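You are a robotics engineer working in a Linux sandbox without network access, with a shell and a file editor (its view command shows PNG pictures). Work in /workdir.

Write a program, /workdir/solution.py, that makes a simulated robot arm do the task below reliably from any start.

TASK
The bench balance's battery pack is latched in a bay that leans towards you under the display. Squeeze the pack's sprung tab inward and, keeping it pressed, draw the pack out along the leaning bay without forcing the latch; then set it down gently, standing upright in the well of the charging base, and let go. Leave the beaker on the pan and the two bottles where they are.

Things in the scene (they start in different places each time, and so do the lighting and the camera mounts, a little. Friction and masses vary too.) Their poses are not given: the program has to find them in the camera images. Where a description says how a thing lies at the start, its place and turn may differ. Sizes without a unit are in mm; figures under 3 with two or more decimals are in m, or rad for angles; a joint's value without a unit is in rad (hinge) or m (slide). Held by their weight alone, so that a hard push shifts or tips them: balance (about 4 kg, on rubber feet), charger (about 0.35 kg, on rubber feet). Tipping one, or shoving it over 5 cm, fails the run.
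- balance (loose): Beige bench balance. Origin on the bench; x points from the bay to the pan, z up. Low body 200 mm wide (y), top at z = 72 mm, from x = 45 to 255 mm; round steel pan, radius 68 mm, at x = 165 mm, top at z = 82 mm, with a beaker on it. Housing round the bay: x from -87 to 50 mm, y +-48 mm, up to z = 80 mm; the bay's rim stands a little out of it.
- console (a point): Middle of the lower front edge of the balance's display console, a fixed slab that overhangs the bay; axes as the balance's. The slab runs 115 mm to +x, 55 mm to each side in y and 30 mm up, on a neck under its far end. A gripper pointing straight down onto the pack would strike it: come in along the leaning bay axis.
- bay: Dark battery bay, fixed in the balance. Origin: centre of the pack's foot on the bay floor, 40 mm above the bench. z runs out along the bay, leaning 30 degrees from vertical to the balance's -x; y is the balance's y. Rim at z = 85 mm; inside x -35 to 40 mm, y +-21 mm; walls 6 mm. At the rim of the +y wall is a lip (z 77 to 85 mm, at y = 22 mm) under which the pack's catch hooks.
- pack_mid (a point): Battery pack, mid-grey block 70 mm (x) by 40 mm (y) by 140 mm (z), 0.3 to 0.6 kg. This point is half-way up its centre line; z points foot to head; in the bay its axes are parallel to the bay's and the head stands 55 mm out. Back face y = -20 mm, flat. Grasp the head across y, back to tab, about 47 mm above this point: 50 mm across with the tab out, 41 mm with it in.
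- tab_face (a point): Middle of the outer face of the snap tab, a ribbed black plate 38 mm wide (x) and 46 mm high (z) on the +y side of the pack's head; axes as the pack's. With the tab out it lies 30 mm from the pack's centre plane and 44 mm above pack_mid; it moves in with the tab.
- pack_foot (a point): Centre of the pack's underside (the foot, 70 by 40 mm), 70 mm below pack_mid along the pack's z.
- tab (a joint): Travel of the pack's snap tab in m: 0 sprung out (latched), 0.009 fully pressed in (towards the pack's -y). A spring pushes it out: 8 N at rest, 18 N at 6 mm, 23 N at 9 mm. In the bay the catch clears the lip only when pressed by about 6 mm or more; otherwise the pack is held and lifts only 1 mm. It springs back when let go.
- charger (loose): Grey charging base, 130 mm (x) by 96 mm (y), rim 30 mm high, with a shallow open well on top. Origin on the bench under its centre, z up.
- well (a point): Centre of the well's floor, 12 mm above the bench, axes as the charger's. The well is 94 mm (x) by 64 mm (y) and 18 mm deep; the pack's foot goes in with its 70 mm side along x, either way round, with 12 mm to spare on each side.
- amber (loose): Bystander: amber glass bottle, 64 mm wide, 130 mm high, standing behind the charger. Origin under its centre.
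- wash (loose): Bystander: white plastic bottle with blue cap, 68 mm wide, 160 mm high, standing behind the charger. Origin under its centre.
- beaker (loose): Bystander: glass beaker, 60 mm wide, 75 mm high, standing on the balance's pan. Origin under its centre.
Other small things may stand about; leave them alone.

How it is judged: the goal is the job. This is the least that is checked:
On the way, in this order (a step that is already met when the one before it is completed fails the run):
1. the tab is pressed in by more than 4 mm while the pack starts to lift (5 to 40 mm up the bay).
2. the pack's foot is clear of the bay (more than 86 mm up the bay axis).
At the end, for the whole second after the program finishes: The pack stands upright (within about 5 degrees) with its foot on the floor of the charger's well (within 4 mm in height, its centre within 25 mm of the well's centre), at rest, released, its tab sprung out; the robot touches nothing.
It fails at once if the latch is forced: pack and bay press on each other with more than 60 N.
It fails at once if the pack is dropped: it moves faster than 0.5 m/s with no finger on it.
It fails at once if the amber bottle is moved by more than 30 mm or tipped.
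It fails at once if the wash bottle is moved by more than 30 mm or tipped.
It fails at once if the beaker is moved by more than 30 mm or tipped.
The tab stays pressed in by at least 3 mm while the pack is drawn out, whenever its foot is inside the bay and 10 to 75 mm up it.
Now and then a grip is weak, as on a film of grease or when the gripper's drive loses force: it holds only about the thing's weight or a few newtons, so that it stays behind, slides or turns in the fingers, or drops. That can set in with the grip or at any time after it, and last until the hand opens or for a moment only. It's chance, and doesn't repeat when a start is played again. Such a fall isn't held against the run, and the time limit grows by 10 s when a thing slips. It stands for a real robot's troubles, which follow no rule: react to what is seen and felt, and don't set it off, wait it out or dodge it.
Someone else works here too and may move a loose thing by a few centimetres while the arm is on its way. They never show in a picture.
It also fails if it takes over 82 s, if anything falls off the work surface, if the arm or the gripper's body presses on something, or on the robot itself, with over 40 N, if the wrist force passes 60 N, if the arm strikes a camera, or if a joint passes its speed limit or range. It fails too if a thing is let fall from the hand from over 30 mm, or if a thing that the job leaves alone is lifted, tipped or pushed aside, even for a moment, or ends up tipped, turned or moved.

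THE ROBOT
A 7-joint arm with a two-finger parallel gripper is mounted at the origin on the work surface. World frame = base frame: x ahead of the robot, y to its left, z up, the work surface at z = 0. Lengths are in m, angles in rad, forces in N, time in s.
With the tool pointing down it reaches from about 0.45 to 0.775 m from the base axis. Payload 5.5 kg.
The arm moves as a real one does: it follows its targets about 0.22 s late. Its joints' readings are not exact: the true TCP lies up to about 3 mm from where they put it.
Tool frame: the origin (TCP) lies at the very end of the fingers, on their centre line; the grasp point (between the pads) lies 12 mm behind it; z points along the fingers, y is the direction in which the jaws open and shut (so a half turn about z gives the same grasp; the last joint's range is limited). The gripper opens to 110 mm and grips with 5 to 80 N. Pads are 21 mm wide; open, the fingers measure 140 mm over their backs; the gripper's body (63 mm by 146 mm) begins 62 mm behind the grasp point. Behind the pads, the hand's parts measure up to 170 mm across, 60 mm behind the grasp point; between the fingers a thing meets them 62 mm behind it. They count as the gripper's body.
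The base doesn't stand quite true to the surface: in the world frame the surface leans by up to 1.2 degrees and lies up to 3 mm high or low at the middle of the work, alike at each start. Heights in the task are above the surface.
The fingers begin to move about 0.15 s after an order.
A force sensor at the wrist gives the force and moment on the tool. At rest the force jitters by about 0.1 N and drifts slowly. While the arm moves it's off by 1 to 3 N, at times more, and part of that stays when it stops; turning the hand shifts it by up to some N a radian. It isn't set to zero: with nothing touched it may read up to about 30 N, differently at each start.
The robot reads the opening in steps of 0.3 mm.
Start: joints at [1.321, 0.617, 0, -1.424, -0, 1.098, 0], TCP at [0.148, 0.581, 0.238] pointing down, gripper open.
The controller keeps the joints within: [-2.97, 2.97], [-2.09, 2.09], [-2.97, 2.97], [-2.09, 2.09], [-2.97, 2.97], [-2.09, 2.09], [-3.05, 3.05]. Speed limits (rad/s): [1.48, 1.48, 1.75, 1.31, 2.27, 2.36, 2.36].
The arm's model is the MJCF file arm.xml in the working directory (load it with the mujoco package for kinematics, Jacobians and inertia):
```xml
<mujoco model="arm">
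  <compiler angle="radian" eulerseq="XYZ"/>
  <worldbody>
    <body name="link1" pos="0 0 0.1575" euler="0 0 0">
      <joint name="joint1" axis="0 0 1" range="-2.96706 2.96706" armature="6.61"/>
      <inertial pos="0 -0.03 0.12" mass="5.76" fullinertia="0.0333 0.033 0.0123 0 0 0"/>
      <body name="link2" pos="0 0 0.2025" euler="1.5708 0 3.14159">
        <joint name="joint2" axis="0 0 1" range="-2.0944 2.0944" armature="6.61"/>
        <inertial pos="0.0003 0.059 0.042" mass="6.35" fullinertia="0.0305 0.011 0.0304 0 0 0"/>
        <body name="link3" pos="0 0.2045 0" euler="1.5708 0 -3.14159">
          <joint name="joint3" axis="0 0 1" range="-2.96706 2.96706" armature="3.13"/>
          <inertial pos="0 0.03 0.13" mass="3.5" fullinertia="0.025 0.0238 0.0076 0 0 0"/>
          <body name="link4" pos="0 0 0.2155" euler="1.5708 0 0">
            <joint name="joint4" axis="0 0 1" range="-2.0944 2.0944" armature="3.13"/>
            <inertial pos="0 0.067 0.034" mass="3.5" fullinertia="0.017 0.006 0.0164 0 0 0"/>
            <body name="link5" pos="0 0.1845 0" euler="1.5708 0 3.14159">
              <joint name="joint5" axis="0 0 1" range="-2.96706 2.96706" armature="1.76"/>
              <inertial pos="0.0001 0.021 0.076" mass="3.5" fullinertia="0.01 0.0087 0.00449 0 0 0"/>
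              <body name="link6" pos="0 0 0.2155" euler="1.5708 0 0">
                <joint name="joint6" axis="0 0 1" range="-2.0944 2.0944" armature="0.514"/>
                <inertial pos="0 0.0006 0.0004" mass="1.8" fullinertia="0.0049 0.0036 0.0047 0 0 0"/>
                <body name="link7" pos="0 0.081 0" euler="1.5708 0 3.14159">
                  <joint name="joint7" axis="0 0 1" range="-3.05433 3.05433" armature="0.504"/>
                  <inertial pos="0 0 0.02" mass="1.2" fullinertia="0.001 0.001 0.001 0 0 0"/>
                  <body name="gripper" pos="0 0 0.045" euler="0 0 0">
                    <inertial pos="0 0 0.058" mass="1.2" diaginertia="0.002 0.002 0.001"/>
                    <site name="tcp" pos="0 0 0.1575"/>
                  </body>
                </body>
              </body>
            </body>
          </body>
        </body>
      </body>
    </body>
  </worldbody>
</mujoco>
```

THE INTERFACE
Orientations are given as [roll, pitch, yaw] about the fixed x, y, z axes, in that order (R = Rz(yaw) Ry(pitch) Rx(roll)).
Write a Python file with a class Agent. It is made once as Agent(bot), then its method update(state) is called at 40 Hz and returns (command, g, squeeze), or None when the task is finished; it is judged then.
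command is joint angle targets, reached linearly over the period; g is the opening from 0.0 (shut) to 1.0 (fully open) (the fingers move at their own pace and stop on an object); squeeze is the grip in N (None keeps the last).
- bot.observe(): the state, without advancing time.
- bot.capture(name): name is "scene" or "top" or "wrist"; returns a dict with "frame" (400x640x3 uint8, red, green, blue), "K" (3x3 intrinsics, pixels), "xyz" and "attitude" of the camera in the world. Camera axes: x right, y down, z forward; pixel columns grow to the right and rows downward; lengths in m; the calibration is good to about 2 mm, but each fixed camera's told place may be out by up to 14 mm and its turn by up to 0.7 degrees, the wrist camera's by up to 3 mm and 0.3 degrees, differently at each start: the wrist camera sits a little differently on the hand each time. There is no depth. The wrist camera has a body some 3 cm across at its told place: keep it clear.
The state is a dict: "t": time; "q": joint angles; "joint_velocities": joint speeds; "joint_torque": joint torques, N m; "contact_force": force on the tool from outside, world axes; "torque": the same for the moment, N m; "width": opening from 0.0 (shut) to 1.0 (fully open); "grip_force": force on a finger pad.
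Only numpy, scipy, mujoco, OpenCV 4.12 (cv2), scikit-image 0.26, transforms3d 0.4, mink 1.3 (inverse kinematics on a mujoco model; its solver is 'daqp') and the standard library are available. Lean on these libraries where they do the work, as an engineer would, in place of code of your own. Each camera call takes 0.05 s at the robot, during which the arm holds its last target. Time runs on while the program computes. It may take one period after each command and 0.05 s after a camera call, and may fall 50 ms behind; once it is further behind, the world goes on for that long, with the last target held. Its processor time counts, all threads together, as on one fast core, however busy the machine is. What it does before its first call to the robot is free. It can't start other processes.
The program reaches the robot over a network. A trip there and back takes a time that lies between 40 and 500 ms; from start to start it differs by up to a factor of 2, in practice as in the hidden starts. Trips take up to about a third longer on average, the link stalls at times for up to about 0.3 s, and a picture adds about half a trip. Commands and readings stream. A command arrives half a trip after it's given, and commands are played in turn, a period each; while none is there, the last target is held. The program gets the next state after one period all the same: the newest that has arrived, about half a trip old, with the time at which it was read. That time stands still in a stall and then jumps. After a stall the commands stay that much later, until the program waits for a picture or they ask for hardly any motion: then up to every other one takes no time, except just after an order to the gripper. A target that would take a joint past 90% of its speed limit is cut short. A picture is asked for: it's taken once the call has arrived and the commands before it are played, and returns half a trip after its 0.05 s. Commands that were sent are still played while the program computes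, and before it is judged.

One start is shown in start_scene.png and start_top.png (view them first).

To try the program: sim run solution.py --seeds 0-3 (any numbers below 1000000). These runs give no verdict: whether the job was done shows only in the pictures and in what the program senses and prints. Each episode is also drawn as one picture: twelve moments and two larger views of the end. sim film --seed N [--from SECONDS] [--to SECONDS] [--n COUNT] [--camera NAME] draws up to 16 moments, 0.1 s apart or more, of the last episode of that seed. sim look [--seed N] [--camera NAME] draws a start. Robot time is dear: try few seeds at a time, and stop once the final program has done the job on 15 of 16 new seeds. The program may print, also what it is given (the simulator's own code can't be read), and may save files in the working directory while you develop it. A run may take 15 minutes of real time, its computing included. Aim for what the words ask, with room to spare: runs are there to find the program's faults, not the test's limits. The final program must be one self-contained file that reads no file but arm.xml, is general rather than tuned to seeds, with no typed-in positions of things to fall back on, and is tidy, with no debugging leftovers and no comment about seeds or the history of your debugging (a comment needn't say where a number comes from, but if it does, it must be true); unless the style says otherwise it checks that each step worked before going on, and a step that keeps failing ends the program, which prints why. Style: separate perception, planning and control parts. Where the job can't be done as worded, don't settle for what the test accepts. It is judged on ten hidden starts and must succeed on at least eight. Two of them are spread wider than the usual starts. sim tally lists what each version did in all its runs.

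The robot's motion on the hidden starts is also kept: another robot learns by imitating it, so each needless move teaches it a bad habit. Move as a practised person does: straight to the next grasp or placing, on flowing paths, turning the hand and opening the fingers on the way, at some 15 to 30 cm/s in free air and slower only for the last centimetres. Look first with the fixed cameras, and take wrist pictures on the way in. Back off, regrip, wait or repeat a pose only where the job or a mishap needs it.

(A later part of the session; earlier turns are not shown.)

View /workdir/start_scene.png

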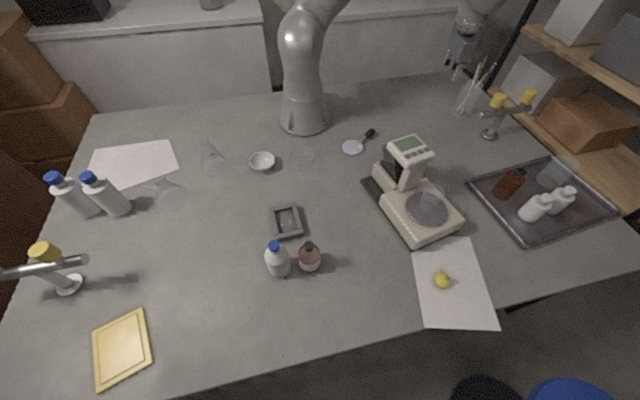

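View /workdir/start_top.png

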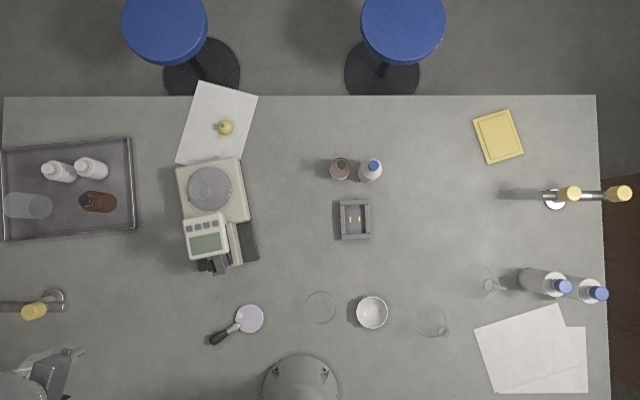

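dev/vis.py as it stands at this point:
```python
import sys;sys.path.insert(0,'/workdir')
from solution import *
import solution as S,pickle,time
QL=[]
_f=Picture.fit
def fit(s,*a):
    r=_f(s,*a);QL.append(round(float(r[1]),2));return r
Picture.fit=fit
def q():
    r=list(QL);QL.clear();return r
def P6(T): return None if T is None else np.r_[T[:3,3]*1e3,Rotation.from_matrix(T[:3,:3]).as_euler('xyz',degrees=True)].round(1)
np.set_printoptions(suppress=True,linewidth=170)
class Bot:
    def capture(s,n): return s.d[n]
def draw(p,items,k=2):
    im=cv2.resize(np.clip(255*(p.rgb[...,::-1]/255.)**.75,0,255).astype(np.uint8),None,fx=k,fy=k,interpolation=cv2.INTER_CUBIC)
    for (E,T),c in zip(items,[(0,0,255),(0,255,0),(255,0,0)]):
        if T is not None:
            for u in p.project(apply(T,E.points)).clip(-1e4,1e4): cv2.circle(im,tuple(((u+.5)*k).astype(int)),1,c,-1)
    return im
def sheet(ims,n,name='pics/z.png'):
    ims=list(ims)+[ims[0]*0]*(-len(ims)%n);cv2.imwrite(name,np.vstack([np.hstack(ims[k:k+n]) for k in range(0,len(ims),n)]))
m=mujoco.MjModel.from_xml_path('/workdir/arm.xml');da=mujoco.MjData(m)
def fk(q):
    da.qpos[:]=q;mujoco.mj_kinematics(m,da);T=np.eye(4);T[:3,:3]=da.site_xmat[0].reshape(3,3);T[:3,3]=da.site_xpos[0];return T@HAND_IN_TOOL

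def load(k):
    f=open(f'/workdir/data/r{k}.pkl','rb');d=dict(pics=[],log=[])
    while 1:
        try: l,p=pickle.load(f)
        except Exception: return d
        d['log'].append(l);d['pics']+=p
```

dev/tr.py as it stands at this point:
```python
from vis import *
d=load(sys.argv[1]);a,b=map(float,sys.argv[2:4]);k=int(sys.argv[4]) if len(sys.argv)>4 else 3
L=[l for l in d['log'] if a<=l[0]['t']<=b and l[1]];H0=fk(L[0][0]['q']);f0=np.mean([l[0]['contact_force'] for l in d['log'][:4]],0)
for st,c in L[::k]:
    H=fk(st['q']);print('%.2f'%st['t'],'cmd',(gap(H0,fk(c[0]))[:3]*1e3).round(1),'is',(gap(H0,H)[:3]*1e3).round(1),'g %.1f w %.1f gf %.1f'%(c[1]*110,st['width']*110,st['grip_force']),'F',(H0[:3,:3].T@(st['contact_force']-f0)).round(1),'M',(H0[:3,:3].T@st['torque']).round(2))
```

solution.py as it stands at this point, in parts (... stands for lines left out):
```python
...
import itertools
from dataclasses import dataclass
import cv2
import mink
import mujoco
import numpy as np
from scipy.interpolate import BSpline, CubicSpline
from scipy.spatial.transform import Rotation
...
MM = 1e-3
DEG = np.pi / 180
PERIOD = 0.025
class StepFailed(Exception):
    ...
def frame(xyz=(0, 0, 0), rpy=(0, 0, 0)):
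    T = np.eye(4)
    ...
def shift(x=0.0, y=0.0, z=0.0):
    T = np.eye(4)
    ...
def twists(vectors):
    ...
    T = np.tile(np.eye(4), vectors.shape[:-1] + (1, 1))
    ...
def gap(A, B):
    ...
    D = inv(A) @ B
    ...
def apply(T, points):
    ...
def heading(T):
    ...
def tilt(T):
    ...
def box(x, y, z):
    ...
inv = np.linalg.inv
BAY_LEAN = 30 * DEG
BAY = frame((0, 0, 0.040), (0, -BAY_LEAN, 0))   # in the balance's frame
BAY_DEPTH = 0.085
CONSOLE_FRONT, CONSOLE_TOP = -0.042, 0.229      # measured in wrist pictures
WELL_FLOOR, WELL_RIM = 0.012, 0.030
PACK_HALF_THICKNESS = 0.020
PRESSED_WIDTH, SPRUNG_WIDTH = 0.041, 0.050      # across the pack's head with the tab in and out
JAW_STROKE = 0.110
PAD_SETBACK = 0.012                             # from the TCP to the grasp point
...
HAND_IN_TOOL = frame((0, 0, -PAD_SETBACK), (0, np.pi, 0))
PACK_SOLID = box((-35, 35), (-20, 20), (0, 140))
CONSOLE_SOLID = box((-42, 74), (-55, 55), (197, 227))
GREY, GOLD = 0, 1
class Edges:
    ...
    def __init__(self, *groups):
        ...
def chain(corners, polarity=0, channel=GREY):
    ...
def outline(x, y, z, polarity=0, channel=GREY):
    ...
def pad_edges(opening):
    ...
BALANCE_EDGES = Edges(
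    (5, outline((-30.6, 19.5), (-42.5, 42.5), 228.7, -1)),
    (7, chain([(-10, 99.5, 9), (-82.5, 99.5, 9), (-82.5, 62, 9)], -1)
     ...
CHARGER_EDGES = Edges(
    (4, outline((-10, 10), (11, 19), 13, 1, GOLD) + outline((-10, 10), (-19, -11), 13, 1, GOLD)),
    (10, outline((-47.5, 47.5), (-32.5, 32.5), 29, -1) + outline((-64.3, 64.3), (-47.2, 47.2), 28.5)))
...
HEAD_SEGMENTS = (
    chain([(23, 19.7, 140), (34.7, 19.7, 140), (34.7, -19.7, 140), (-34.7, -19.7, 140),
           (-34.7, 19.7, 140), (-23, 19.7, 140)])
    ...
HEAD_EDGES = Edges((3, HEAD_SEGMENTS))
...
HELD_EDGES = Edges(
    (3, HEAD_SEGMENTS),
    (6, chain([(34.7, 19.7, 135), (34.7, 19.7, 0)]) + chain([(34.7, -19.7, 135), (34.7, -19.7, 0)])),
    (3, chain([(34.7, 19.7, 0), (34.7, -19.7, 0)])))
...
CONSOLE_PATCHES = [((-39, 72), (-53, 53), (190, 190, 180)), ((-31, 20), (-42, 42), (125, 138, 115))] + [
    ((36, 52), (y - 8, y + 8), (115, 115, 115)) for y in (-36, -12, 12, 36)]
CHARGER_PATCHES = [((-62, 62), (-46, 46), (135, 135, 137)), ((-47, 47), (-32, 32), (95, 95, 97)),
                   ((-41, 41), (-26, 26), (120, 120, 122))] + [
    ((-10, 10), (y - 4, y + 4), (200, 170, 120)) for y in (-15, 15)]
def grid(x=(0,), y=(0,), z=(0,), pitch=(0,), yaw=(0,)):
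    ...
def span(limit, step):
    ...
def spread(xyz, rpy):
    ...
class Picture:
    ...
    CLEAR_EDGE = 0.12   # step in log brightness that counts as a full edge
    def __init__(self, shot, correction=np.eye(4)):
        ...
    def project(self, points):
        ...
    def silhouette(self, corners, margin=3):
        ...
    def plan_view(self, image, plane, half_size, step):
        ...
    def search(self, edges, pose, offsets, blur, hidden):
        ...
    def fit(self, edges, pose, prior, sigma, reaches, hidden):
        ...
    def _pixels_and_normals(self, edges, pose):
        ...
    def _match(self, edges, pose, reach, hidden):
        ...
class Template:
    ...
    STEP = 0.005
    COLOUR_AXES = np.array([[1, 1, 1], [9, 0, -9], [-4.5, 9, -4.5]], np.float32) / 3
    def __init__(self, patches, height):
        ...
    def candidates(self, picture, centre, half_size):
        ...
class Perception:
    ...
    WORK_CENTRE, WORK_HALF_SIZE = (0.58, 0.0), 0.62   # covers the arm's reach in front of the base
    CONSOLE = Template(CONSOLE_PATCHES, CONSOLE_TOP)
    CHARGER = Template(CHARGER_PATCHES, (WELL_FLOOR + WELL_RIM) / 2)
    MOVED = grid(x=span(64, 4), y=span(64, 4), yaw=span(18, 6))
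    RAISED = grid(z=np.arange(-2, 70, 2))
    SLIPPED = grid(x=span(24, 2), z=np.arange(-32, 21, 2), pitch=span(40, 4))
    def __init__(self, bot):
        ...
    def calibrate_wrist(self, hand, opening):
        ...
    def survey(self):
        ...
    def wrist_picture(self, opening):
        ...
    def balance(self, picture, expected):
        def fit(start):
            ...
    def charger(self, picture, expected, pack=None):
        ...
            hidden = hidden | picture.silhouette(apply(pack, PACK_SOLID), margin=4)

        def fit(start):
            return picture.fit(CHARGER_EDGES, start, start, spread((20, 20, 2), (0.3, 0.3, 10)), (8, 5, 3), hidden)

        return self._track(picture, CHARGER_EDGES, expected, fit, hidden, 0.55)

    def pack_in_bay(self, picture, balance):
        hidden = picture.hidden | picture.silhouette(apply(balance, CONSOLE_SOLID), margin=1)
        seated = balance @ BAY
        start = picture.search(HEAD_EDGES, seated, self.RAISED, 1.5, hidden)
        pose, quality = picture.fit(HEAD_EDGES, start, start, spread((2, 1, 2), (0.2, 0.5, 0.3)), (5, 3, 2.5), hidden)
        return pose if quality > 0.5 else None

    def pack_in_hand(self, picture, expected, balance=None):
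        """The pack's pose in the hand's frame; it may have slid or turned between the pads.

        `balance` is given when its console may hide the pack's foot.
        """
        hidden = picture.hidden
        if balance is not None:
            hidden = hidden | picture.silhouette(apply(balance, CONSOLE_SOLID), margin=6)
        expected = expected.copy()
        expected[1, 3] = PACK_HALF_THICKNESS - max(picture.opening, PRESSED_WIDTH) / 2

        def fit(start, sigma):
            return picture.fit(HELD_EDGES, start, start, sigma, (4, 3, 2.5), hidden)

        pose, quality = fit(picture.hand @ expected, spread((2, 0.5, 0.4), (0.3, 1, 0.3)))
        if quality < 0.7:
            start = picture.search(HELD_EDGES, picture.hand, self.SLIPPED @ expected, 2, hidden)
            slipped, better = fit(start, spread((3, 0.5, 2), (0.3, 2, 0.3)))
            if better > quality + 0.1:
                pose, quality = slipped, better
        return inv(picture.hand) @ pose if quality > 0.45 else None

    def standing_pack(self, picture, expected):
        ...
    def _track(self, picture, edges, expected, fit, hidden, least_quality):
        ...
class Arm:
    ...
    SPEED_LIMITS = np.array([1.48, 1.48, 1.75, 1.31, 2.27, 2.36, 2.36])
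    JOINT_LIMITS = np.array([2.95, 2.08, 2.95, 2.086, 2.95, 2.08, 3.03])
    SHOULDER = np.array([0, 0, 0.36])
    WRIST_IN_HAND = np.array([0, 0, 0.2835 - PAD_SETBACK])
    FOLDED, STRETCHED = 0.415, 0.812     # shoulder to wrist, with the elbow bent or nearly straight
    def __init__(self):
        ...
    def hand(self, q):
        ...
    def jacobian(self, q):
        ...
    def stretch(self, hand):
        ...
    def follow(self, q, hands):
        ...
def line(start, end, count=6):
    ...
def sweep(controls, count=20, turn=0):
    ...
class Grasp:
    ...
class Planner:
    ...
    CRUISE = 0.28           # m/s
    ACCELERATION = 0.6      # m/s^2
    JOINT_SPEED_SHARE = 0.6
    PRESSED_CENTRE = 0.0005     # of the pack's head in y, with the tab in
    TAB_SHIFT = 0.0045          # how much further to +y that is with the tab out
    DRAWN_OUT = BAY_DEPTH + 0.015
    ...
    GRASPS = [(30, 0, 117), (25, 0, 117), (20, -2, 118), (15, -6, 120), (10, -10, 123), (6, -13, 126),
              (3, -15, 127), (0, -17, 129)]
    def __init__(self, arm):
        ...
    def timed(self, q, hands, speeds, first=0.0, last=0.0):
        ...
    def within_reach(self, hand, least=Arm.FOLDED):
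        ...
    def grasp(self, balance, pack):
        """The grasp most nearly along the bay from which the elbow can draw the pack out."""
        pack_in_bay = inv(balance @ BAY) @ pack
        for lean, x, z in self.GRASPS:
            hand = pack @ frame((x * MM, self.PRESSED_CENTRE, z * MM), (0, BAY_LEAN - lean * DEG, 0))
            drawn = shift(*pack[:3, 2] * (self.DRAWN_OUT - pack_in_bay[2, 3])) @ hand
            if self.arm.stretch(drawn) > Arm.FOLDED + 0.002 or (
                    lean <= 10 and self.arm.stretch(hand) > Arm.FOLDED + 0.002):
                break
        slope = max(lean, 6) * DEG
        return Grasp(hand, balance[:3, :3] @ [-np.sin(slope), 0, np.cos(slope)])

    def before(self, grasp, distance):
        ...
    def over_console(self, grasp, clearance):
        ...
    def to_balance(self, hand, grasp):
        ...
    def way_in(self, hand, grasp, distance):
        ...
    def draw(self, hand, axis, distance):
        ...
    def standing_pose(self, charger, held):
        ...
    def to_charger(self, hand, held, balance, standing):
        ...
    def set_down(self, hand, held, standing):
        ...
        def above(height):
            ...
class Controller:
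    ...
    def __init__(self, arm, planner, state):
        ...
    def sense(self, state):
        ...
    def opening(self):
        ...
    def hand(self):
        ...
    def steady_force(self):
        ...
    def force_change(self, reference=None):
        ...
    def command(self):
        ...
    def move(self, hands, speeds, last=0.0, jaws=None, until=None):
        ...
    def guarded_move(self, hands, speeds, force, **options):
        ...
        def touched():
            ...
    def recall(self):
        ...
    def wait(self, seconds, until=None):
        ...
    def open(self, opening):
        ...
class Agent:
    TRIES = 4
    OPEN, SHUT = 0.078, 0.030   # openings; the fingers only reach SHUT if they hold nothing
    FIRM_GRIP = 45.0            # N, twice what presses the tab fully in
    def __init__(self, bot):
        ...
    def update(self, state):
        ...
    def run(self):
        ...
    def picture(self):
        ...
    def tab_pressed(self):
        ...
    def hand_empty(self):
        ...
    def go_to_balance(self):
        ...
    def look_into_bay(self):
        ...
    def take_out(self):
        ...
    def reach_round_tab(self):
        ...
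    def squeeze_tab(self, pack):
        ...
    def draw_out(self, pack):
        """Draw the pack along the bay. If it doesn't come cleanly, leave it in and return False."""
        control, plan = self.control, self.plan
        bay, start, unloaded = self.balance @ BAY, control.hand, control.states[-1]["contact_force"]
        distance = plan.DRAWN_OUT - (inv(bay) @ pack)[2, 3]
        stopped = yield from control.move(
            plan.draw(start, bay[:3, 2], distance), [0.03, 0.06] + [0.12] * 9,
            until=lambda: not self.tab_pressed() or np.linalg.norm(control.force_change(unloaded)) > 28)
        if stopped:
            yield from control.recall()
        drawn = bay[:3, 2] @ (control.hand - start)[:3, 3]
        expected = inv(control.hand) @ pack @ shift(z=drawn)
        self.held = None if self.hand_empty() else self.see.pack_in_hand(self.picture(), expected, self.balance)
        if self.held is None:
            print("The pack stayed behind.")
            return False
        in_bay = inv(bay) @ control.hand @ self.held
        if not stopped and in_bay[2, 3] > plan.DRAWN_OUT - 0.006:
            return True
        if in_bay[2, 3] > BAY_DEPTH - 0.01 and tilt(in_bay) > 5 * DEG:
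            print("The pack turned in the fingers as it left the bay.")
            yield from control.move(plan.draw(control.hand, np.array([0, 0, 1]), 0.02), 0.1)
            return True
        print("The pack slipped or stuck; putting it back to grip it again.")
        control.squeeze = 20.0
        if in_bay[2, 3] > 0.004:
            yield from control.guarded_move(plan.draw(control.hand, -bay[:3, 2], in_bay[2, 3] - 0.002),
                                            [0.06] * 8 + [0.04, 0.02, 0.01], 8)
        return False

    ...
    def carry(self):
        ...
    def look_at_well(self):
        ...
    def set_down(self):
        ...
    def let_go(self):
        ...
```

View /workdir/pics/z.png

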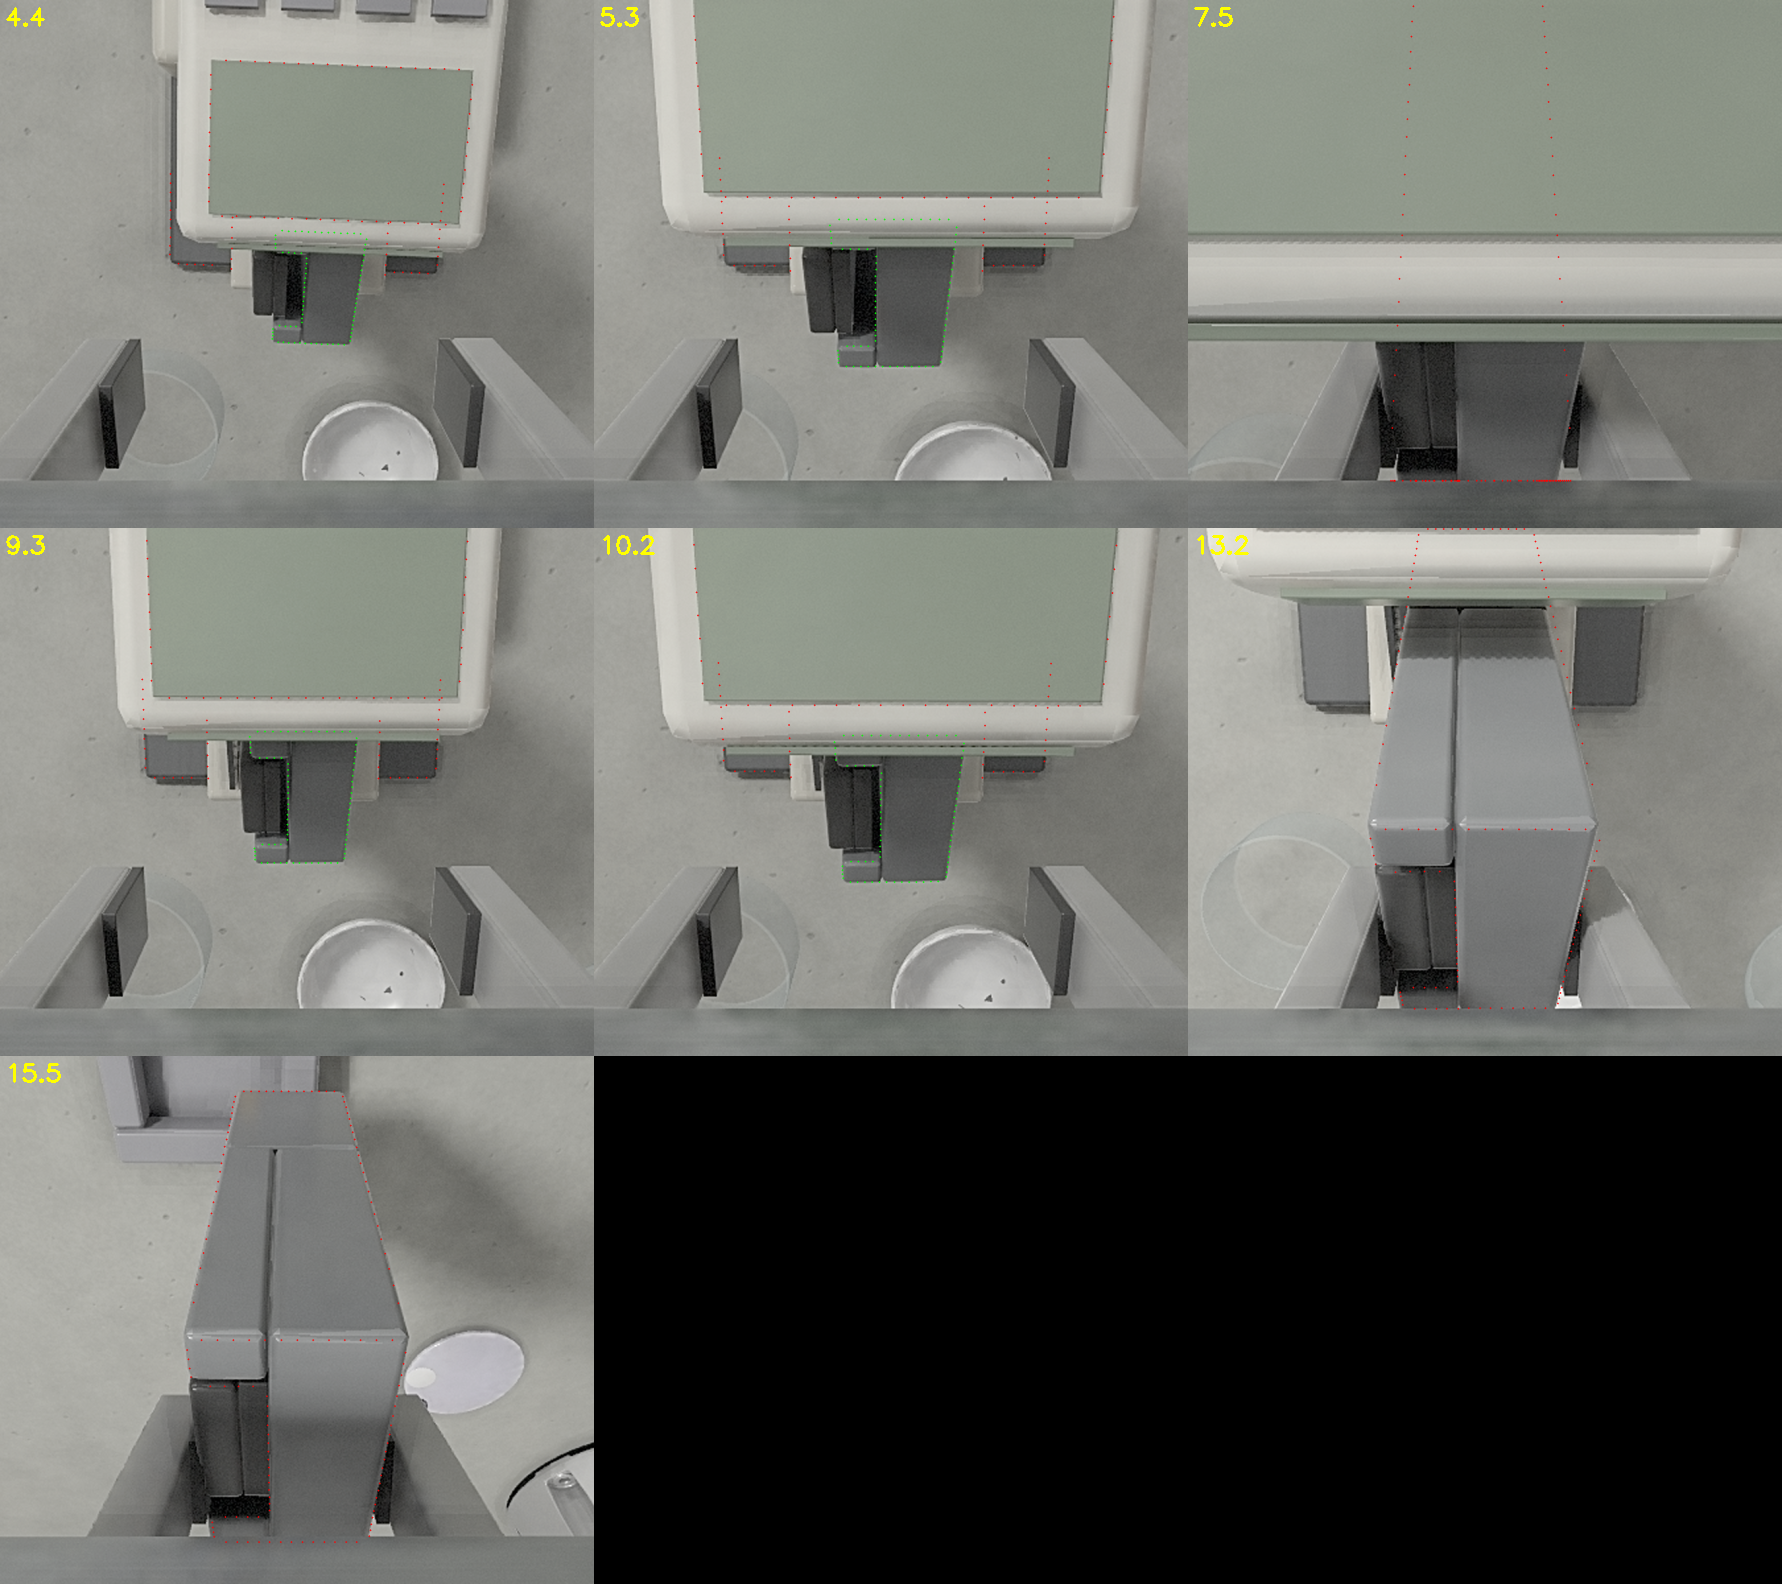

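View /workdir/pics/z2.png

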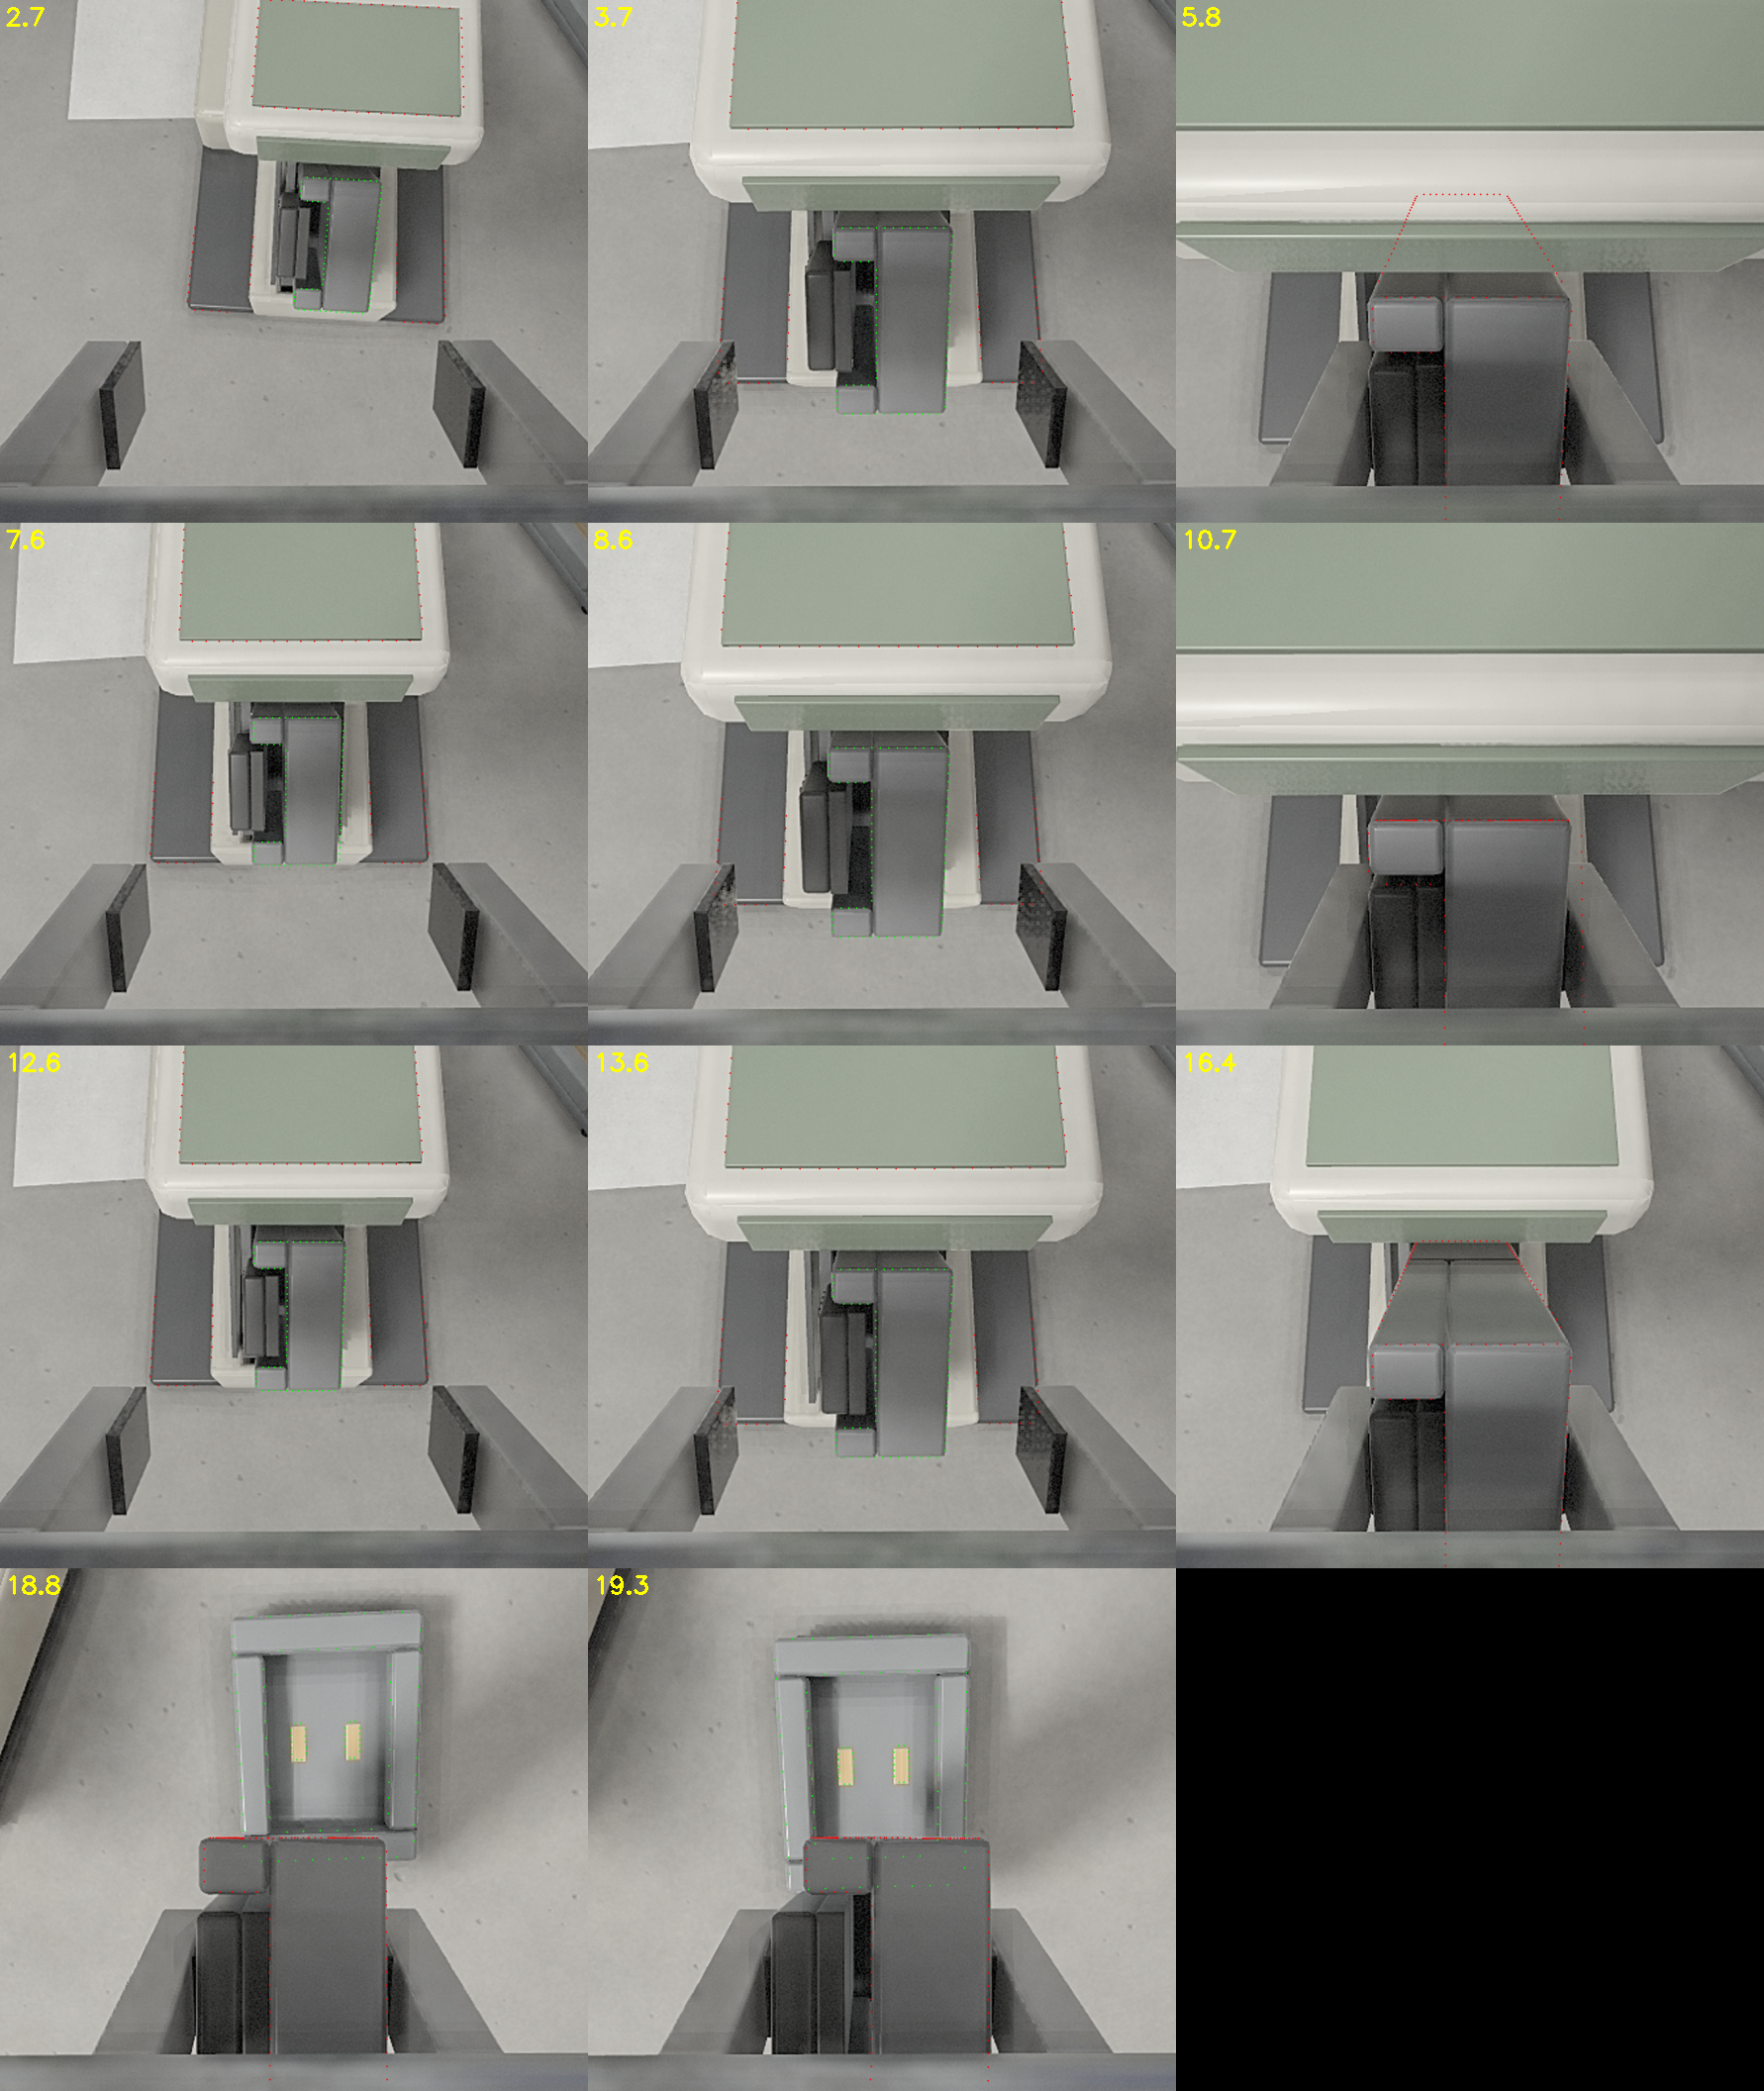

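```bash
cd /workdir; cat > dev/ba.py <<'E'
from vis import *
from scipy.optimize import least_squares
names='d0 d1 dy dz px py pz hy k1'.split();x0=np.array([-30.6,19.5,42.5,228.7,-82.5,99.5,9,47.7,0])
def model(p):
    d0,d1,dy,dz,px,py,pz,hy,k1=p
    segs=outline((d0,d1),(-dy,dy),dz,-1)+chain([(-10,py,pz),(px,py,pz),(px,62,pz)],-1)+chain([(px,-62,pz),(px,-py,pz),(-10,-py,pz)],-1)+chain([(-35,hy,78),(-80,hy,78)],1)+chain([(-80,-hy,78),(-35,-hy,78)],1)
    return segs
def pts(p):
    u=np.linspace(.1,.9,10)[:,None];return np.vstack([np.array(a)*(1-u)+np.array(b)*u for a,b,_,_ in model(p)])*MM
E=Edges((1e9,model(x0)));E.points=pts(x0);E.tangents=np.repeat(E.tangents[::2],10,0);E.polarity=np.repeat(E.polarity[::2],10);E.channel=np.repeat(E.channel[::2],10)
b=Bot();pe=Perception(b);obs=[]
for si,s in enumerate((0,2,3,5,7)):
    d=load(s);n=0
    for c in d['pics'][2:]:
        calls={k:r for k,a,r in c.get('calls',[])}
        if 'pack_in_hand' in calls: break
        if calls.get('pack_in_bay') is None: continue
        pe.correction=c['corr'];pe.hand_in_camera=c['hic'];b.d={'wrist':c};p=pe.wrist_picture(c['w']*.11);B=calls['balance']
        con=p.hidden|p.silhouette(apply(B,CONSOLE_SOLID),2)
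        px,nn,off,ct,seen=p._match(E,B,5,p.hidden);s2=p._match(E,B,5,con)[4];ok=(ct>.1)&np.where(E.points[:,2]>.2,seen,s2)
        px2,n2,o2,c2,se2=p._match(HEAD_EDGES,calls['pack_in_bay'],3,con);ok2=se2&(c2>.1)
        obs.append((si,p,B,ok,px+nn*off[:,None],nn,ok2,px2+n2*o2[:,None],n2))
print(len(obs));B0={o[0]:o[2] for o in obs}
def res(x):
    P=pts(x[:9]);r=[]
    for k,(si,p,B,ok,t,n,ok2,t2,n2) in enumerate(obs):
        dv=x[39+6*k:45+6*k];T=B0[si]@twists(x[9+6*si:15+6*si]*1e-3)@shift(-.05,0,.17)@twists(dv*1e-3)@shift(.05,0,-.17)
        def pr(X):
            u=p.project(X)-p.K[:2,2];return u*(1+x[8]*.01*(u**2).sum(1,keepdims=True)/416**2)+p.K[:2,2]
        r+=[((pr(apply(T,P))-t)*n).sum(1)[ok],.6*((pr(apply(T@BAY,HEAD_EDGES.points))-t2)*n2).sum(1)[ok2],dv/[.5,.5,.5,1,1,1]]
    return np.concatenate(r+[[(x[6]-9)/1]])
s=least_squares(res,np.r_[x0,np.zeros(30+6*len(obs))],loss='soft_l1',f_scale=.7)
sd=np.sqrt(np.diag(np.linalg.inv(s.jac.T@s.jac)))*.5
print(np.std(s.fun),[(n,float(round(v,2)),float(round(e,2))) for n,v,e in zip(names,s.x,sd)])
for si in B0: print(P6(B0[si]@twists(s.x[9+6*si:15+6*si]*1e-3)))
E
python dev/ba.py; python dev/tr.py 3 13 16 4
```

```text
12
0.6270611861875239 [('d0', -29.94, 0.18), ('d1', 20.09, 0.21), ('dy', 42.35, 0.08), ('dz', 227.42, 0.25), ('px', -85.63, 0.34), ('py', 99.84, 0.17), ('pz', 8.26, 0.55), ('hy', 47.92, 0.05), ('k1', 2.14, 0.47)]
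[606.9 235.7  -5.1  -0.5  -0.5 -19.1]
[607.5 167.5  -5.1  -0.7  -0.5 -16.3]
[ 480.5 -160.7   -3.4   -0.3   -0.1    3.7]
[ 456.9 -168.6   -3.3   -0.4   -0.1   -8.4]
[ 432.1 -300.3   -2.9   -0.5   -0.1  -10.5]
13.05 cmd [-21.    0.1  40.5] is [-0.  0.  0.] g 30.0 w 39.7 gf 45.0 F [ 1.8 -0.3 -5.6] M [ 0.02 -0.33 -0.01]
13.15 cmd [-21.7   0.8  42. ] is [-5.1 -0.  10.4] g 30.0 w 39.7 gf 45.0 F [ 4.5 -0.5 -5.3] M [ 0.   -1.04 -0.01]
13.55 cmd [-21.1   4.8  42.5] is [-20.7   0.1  39.8] g 30.0 w 39.7 gf 45.0 F [-0.6 -0.2 -5.8] M [ 0.01  0.23 -0.01]
13.65 cmd [-19.4  14.9  43.8] is [-21.5   0.1  41. ] g 30.0 w 39.7 gf 45.0 F [ 0.2 -0.1 -5.9] M [ 0.01  0.22 -0.  ]
13.75 cmd [-16.1  30.8  45.5] is [-21.7   0.6  41.6] g 30.0 w 39.7 gf 45.0 F [-0.7 -0.9 -5.6] M [-0.02  0.23 -0.01]
13.83 cmd [-10.6  52.4  47.3] is [-21.6   2.2  42. ] g 30.0 w 39.7 gf 45.0 F [-0.2 -1.6 -5.8] M [-0.1   0.23 -0.01]
13.94 cmd [-2.3 78.4 48.9] is [-20.6   8.1  42.8] g 30.0 w 39.7 gf 45.0 F [-1.1 -1.6 -6. ] M [-0.14  0.23 -0.01]
14.04 cmd [  7.4 104.6  49.6] is [-18.4  18.9  44. ] g 30.0 w 39.7 gf 45.0 F [-1.7 -1.  -5.6] M [-0.14  0.2  -0.01]
14.14 cmd [ 17.9 130.4  49.5] is [-14.4  35.1  45.5] g 30.0 w 39.7 gf 45.0 F [-2.4 -1.8 -5.4] M [-0.14  0.2  -0.  ]
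14.25 cmd [ 28.6 156.2  48.7] is [-8.2 57.6 47.1] g 30.0 w 39.7 gf 45.0 F [-8.8 -2.8 -8.7] M [-0.48  1.95 -0.17]
14.35 cmd [ 39.4 181.9  47.3] is [-0.7 80.9 48.2] g 30.0 w 39.7 gf 44.9 F [-4.   0.  -7.9] M [0.13 0.77 0.01]
14.44 cmd [ 49.9 207.7  45.3] is [  8.4 103.1  49. ] g 30.0 w 39.7 gf 44.9 F [-0.3  0.8 -6.2] M [ 0.06 -0.06  0.  ]
14.55 cmd [ 59.9 233.6  42.7] is [ 18.5 128.4  49. ] g 30.0 w 39.7 gf 44.9 F [-0.9 -0.7 -5.7] M [-0.04 -0.1   0.01]
14.61 cmd [ 69.2 259.7  39.7] is [ 24.3 142.5  48.7] g 30.0 w 39.7 gf 44.9 F [-0.8 -1.4 -5.7] M [-0.04 -0.17  0.01]
14.76 cmd [ 78.  286.   36.2] is [ 40.  180.1  46.9] g 30.0 w 39.7 gf 44.9 F [-0.2  0.8 -5.3] M [-0.05 -0.36  0.  ]
14.86 cmd [ 86.  312.4  32.1] is [ 50.3 205.8  45. ] g 30.0 w 39.7 gf 44.9 F [-0.8 -1.3 -5.6] M [-0.07 -0.48 -0.  ]
14.93 cmd [ 93.4 338.9  27.4] is [ 57.8 225.2  43.2] g 30.0 w 39.7 gf 44.9 F [-1.  -0.7 -5.3] M [-0.09 -0.56 -0.  ]
14.93 cmd [100.2 365.4  22. ] is [ 57.8 225.2  43.2] g 30.0 w 39.7 gf 44.9 F [-1.  -0.7 -5.3] M [-0.09 -0.56 -0.  ]
15.16 cmd [106.3 390.8  16. ] is [ 78.1 283.6  36.1] g 30.0 w 39.7 gf 44.9 F [ 2.3  3.2 -5.1] M [ 0.13 -0.94 -0.12]
15.26 cmd [111.1 410.9  10.5] is [ 82.9 300.5  33.6] g 30.0 w 39.7 gf 44.9 F [ 0.4  2.8 -6.9] M [ 0.07 -0.95 -0.1 ]
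15.33 cmd [114.5 425.1   5.9] is [ 84.7 307.1  32.6] g 30.0 w 39.7 gf 44.9 F [-1.1 -2.2 -6. ] M [-0.38 -0.8   0.07]
15.45 cmd [116.7 433.7   2.8] is [ 89.6 323.5  30. ] g 30.0 w 39.7 gf 44.9 F [-1.4 -2.  -4.8] M [-0.39 -0.87  0.07]
```

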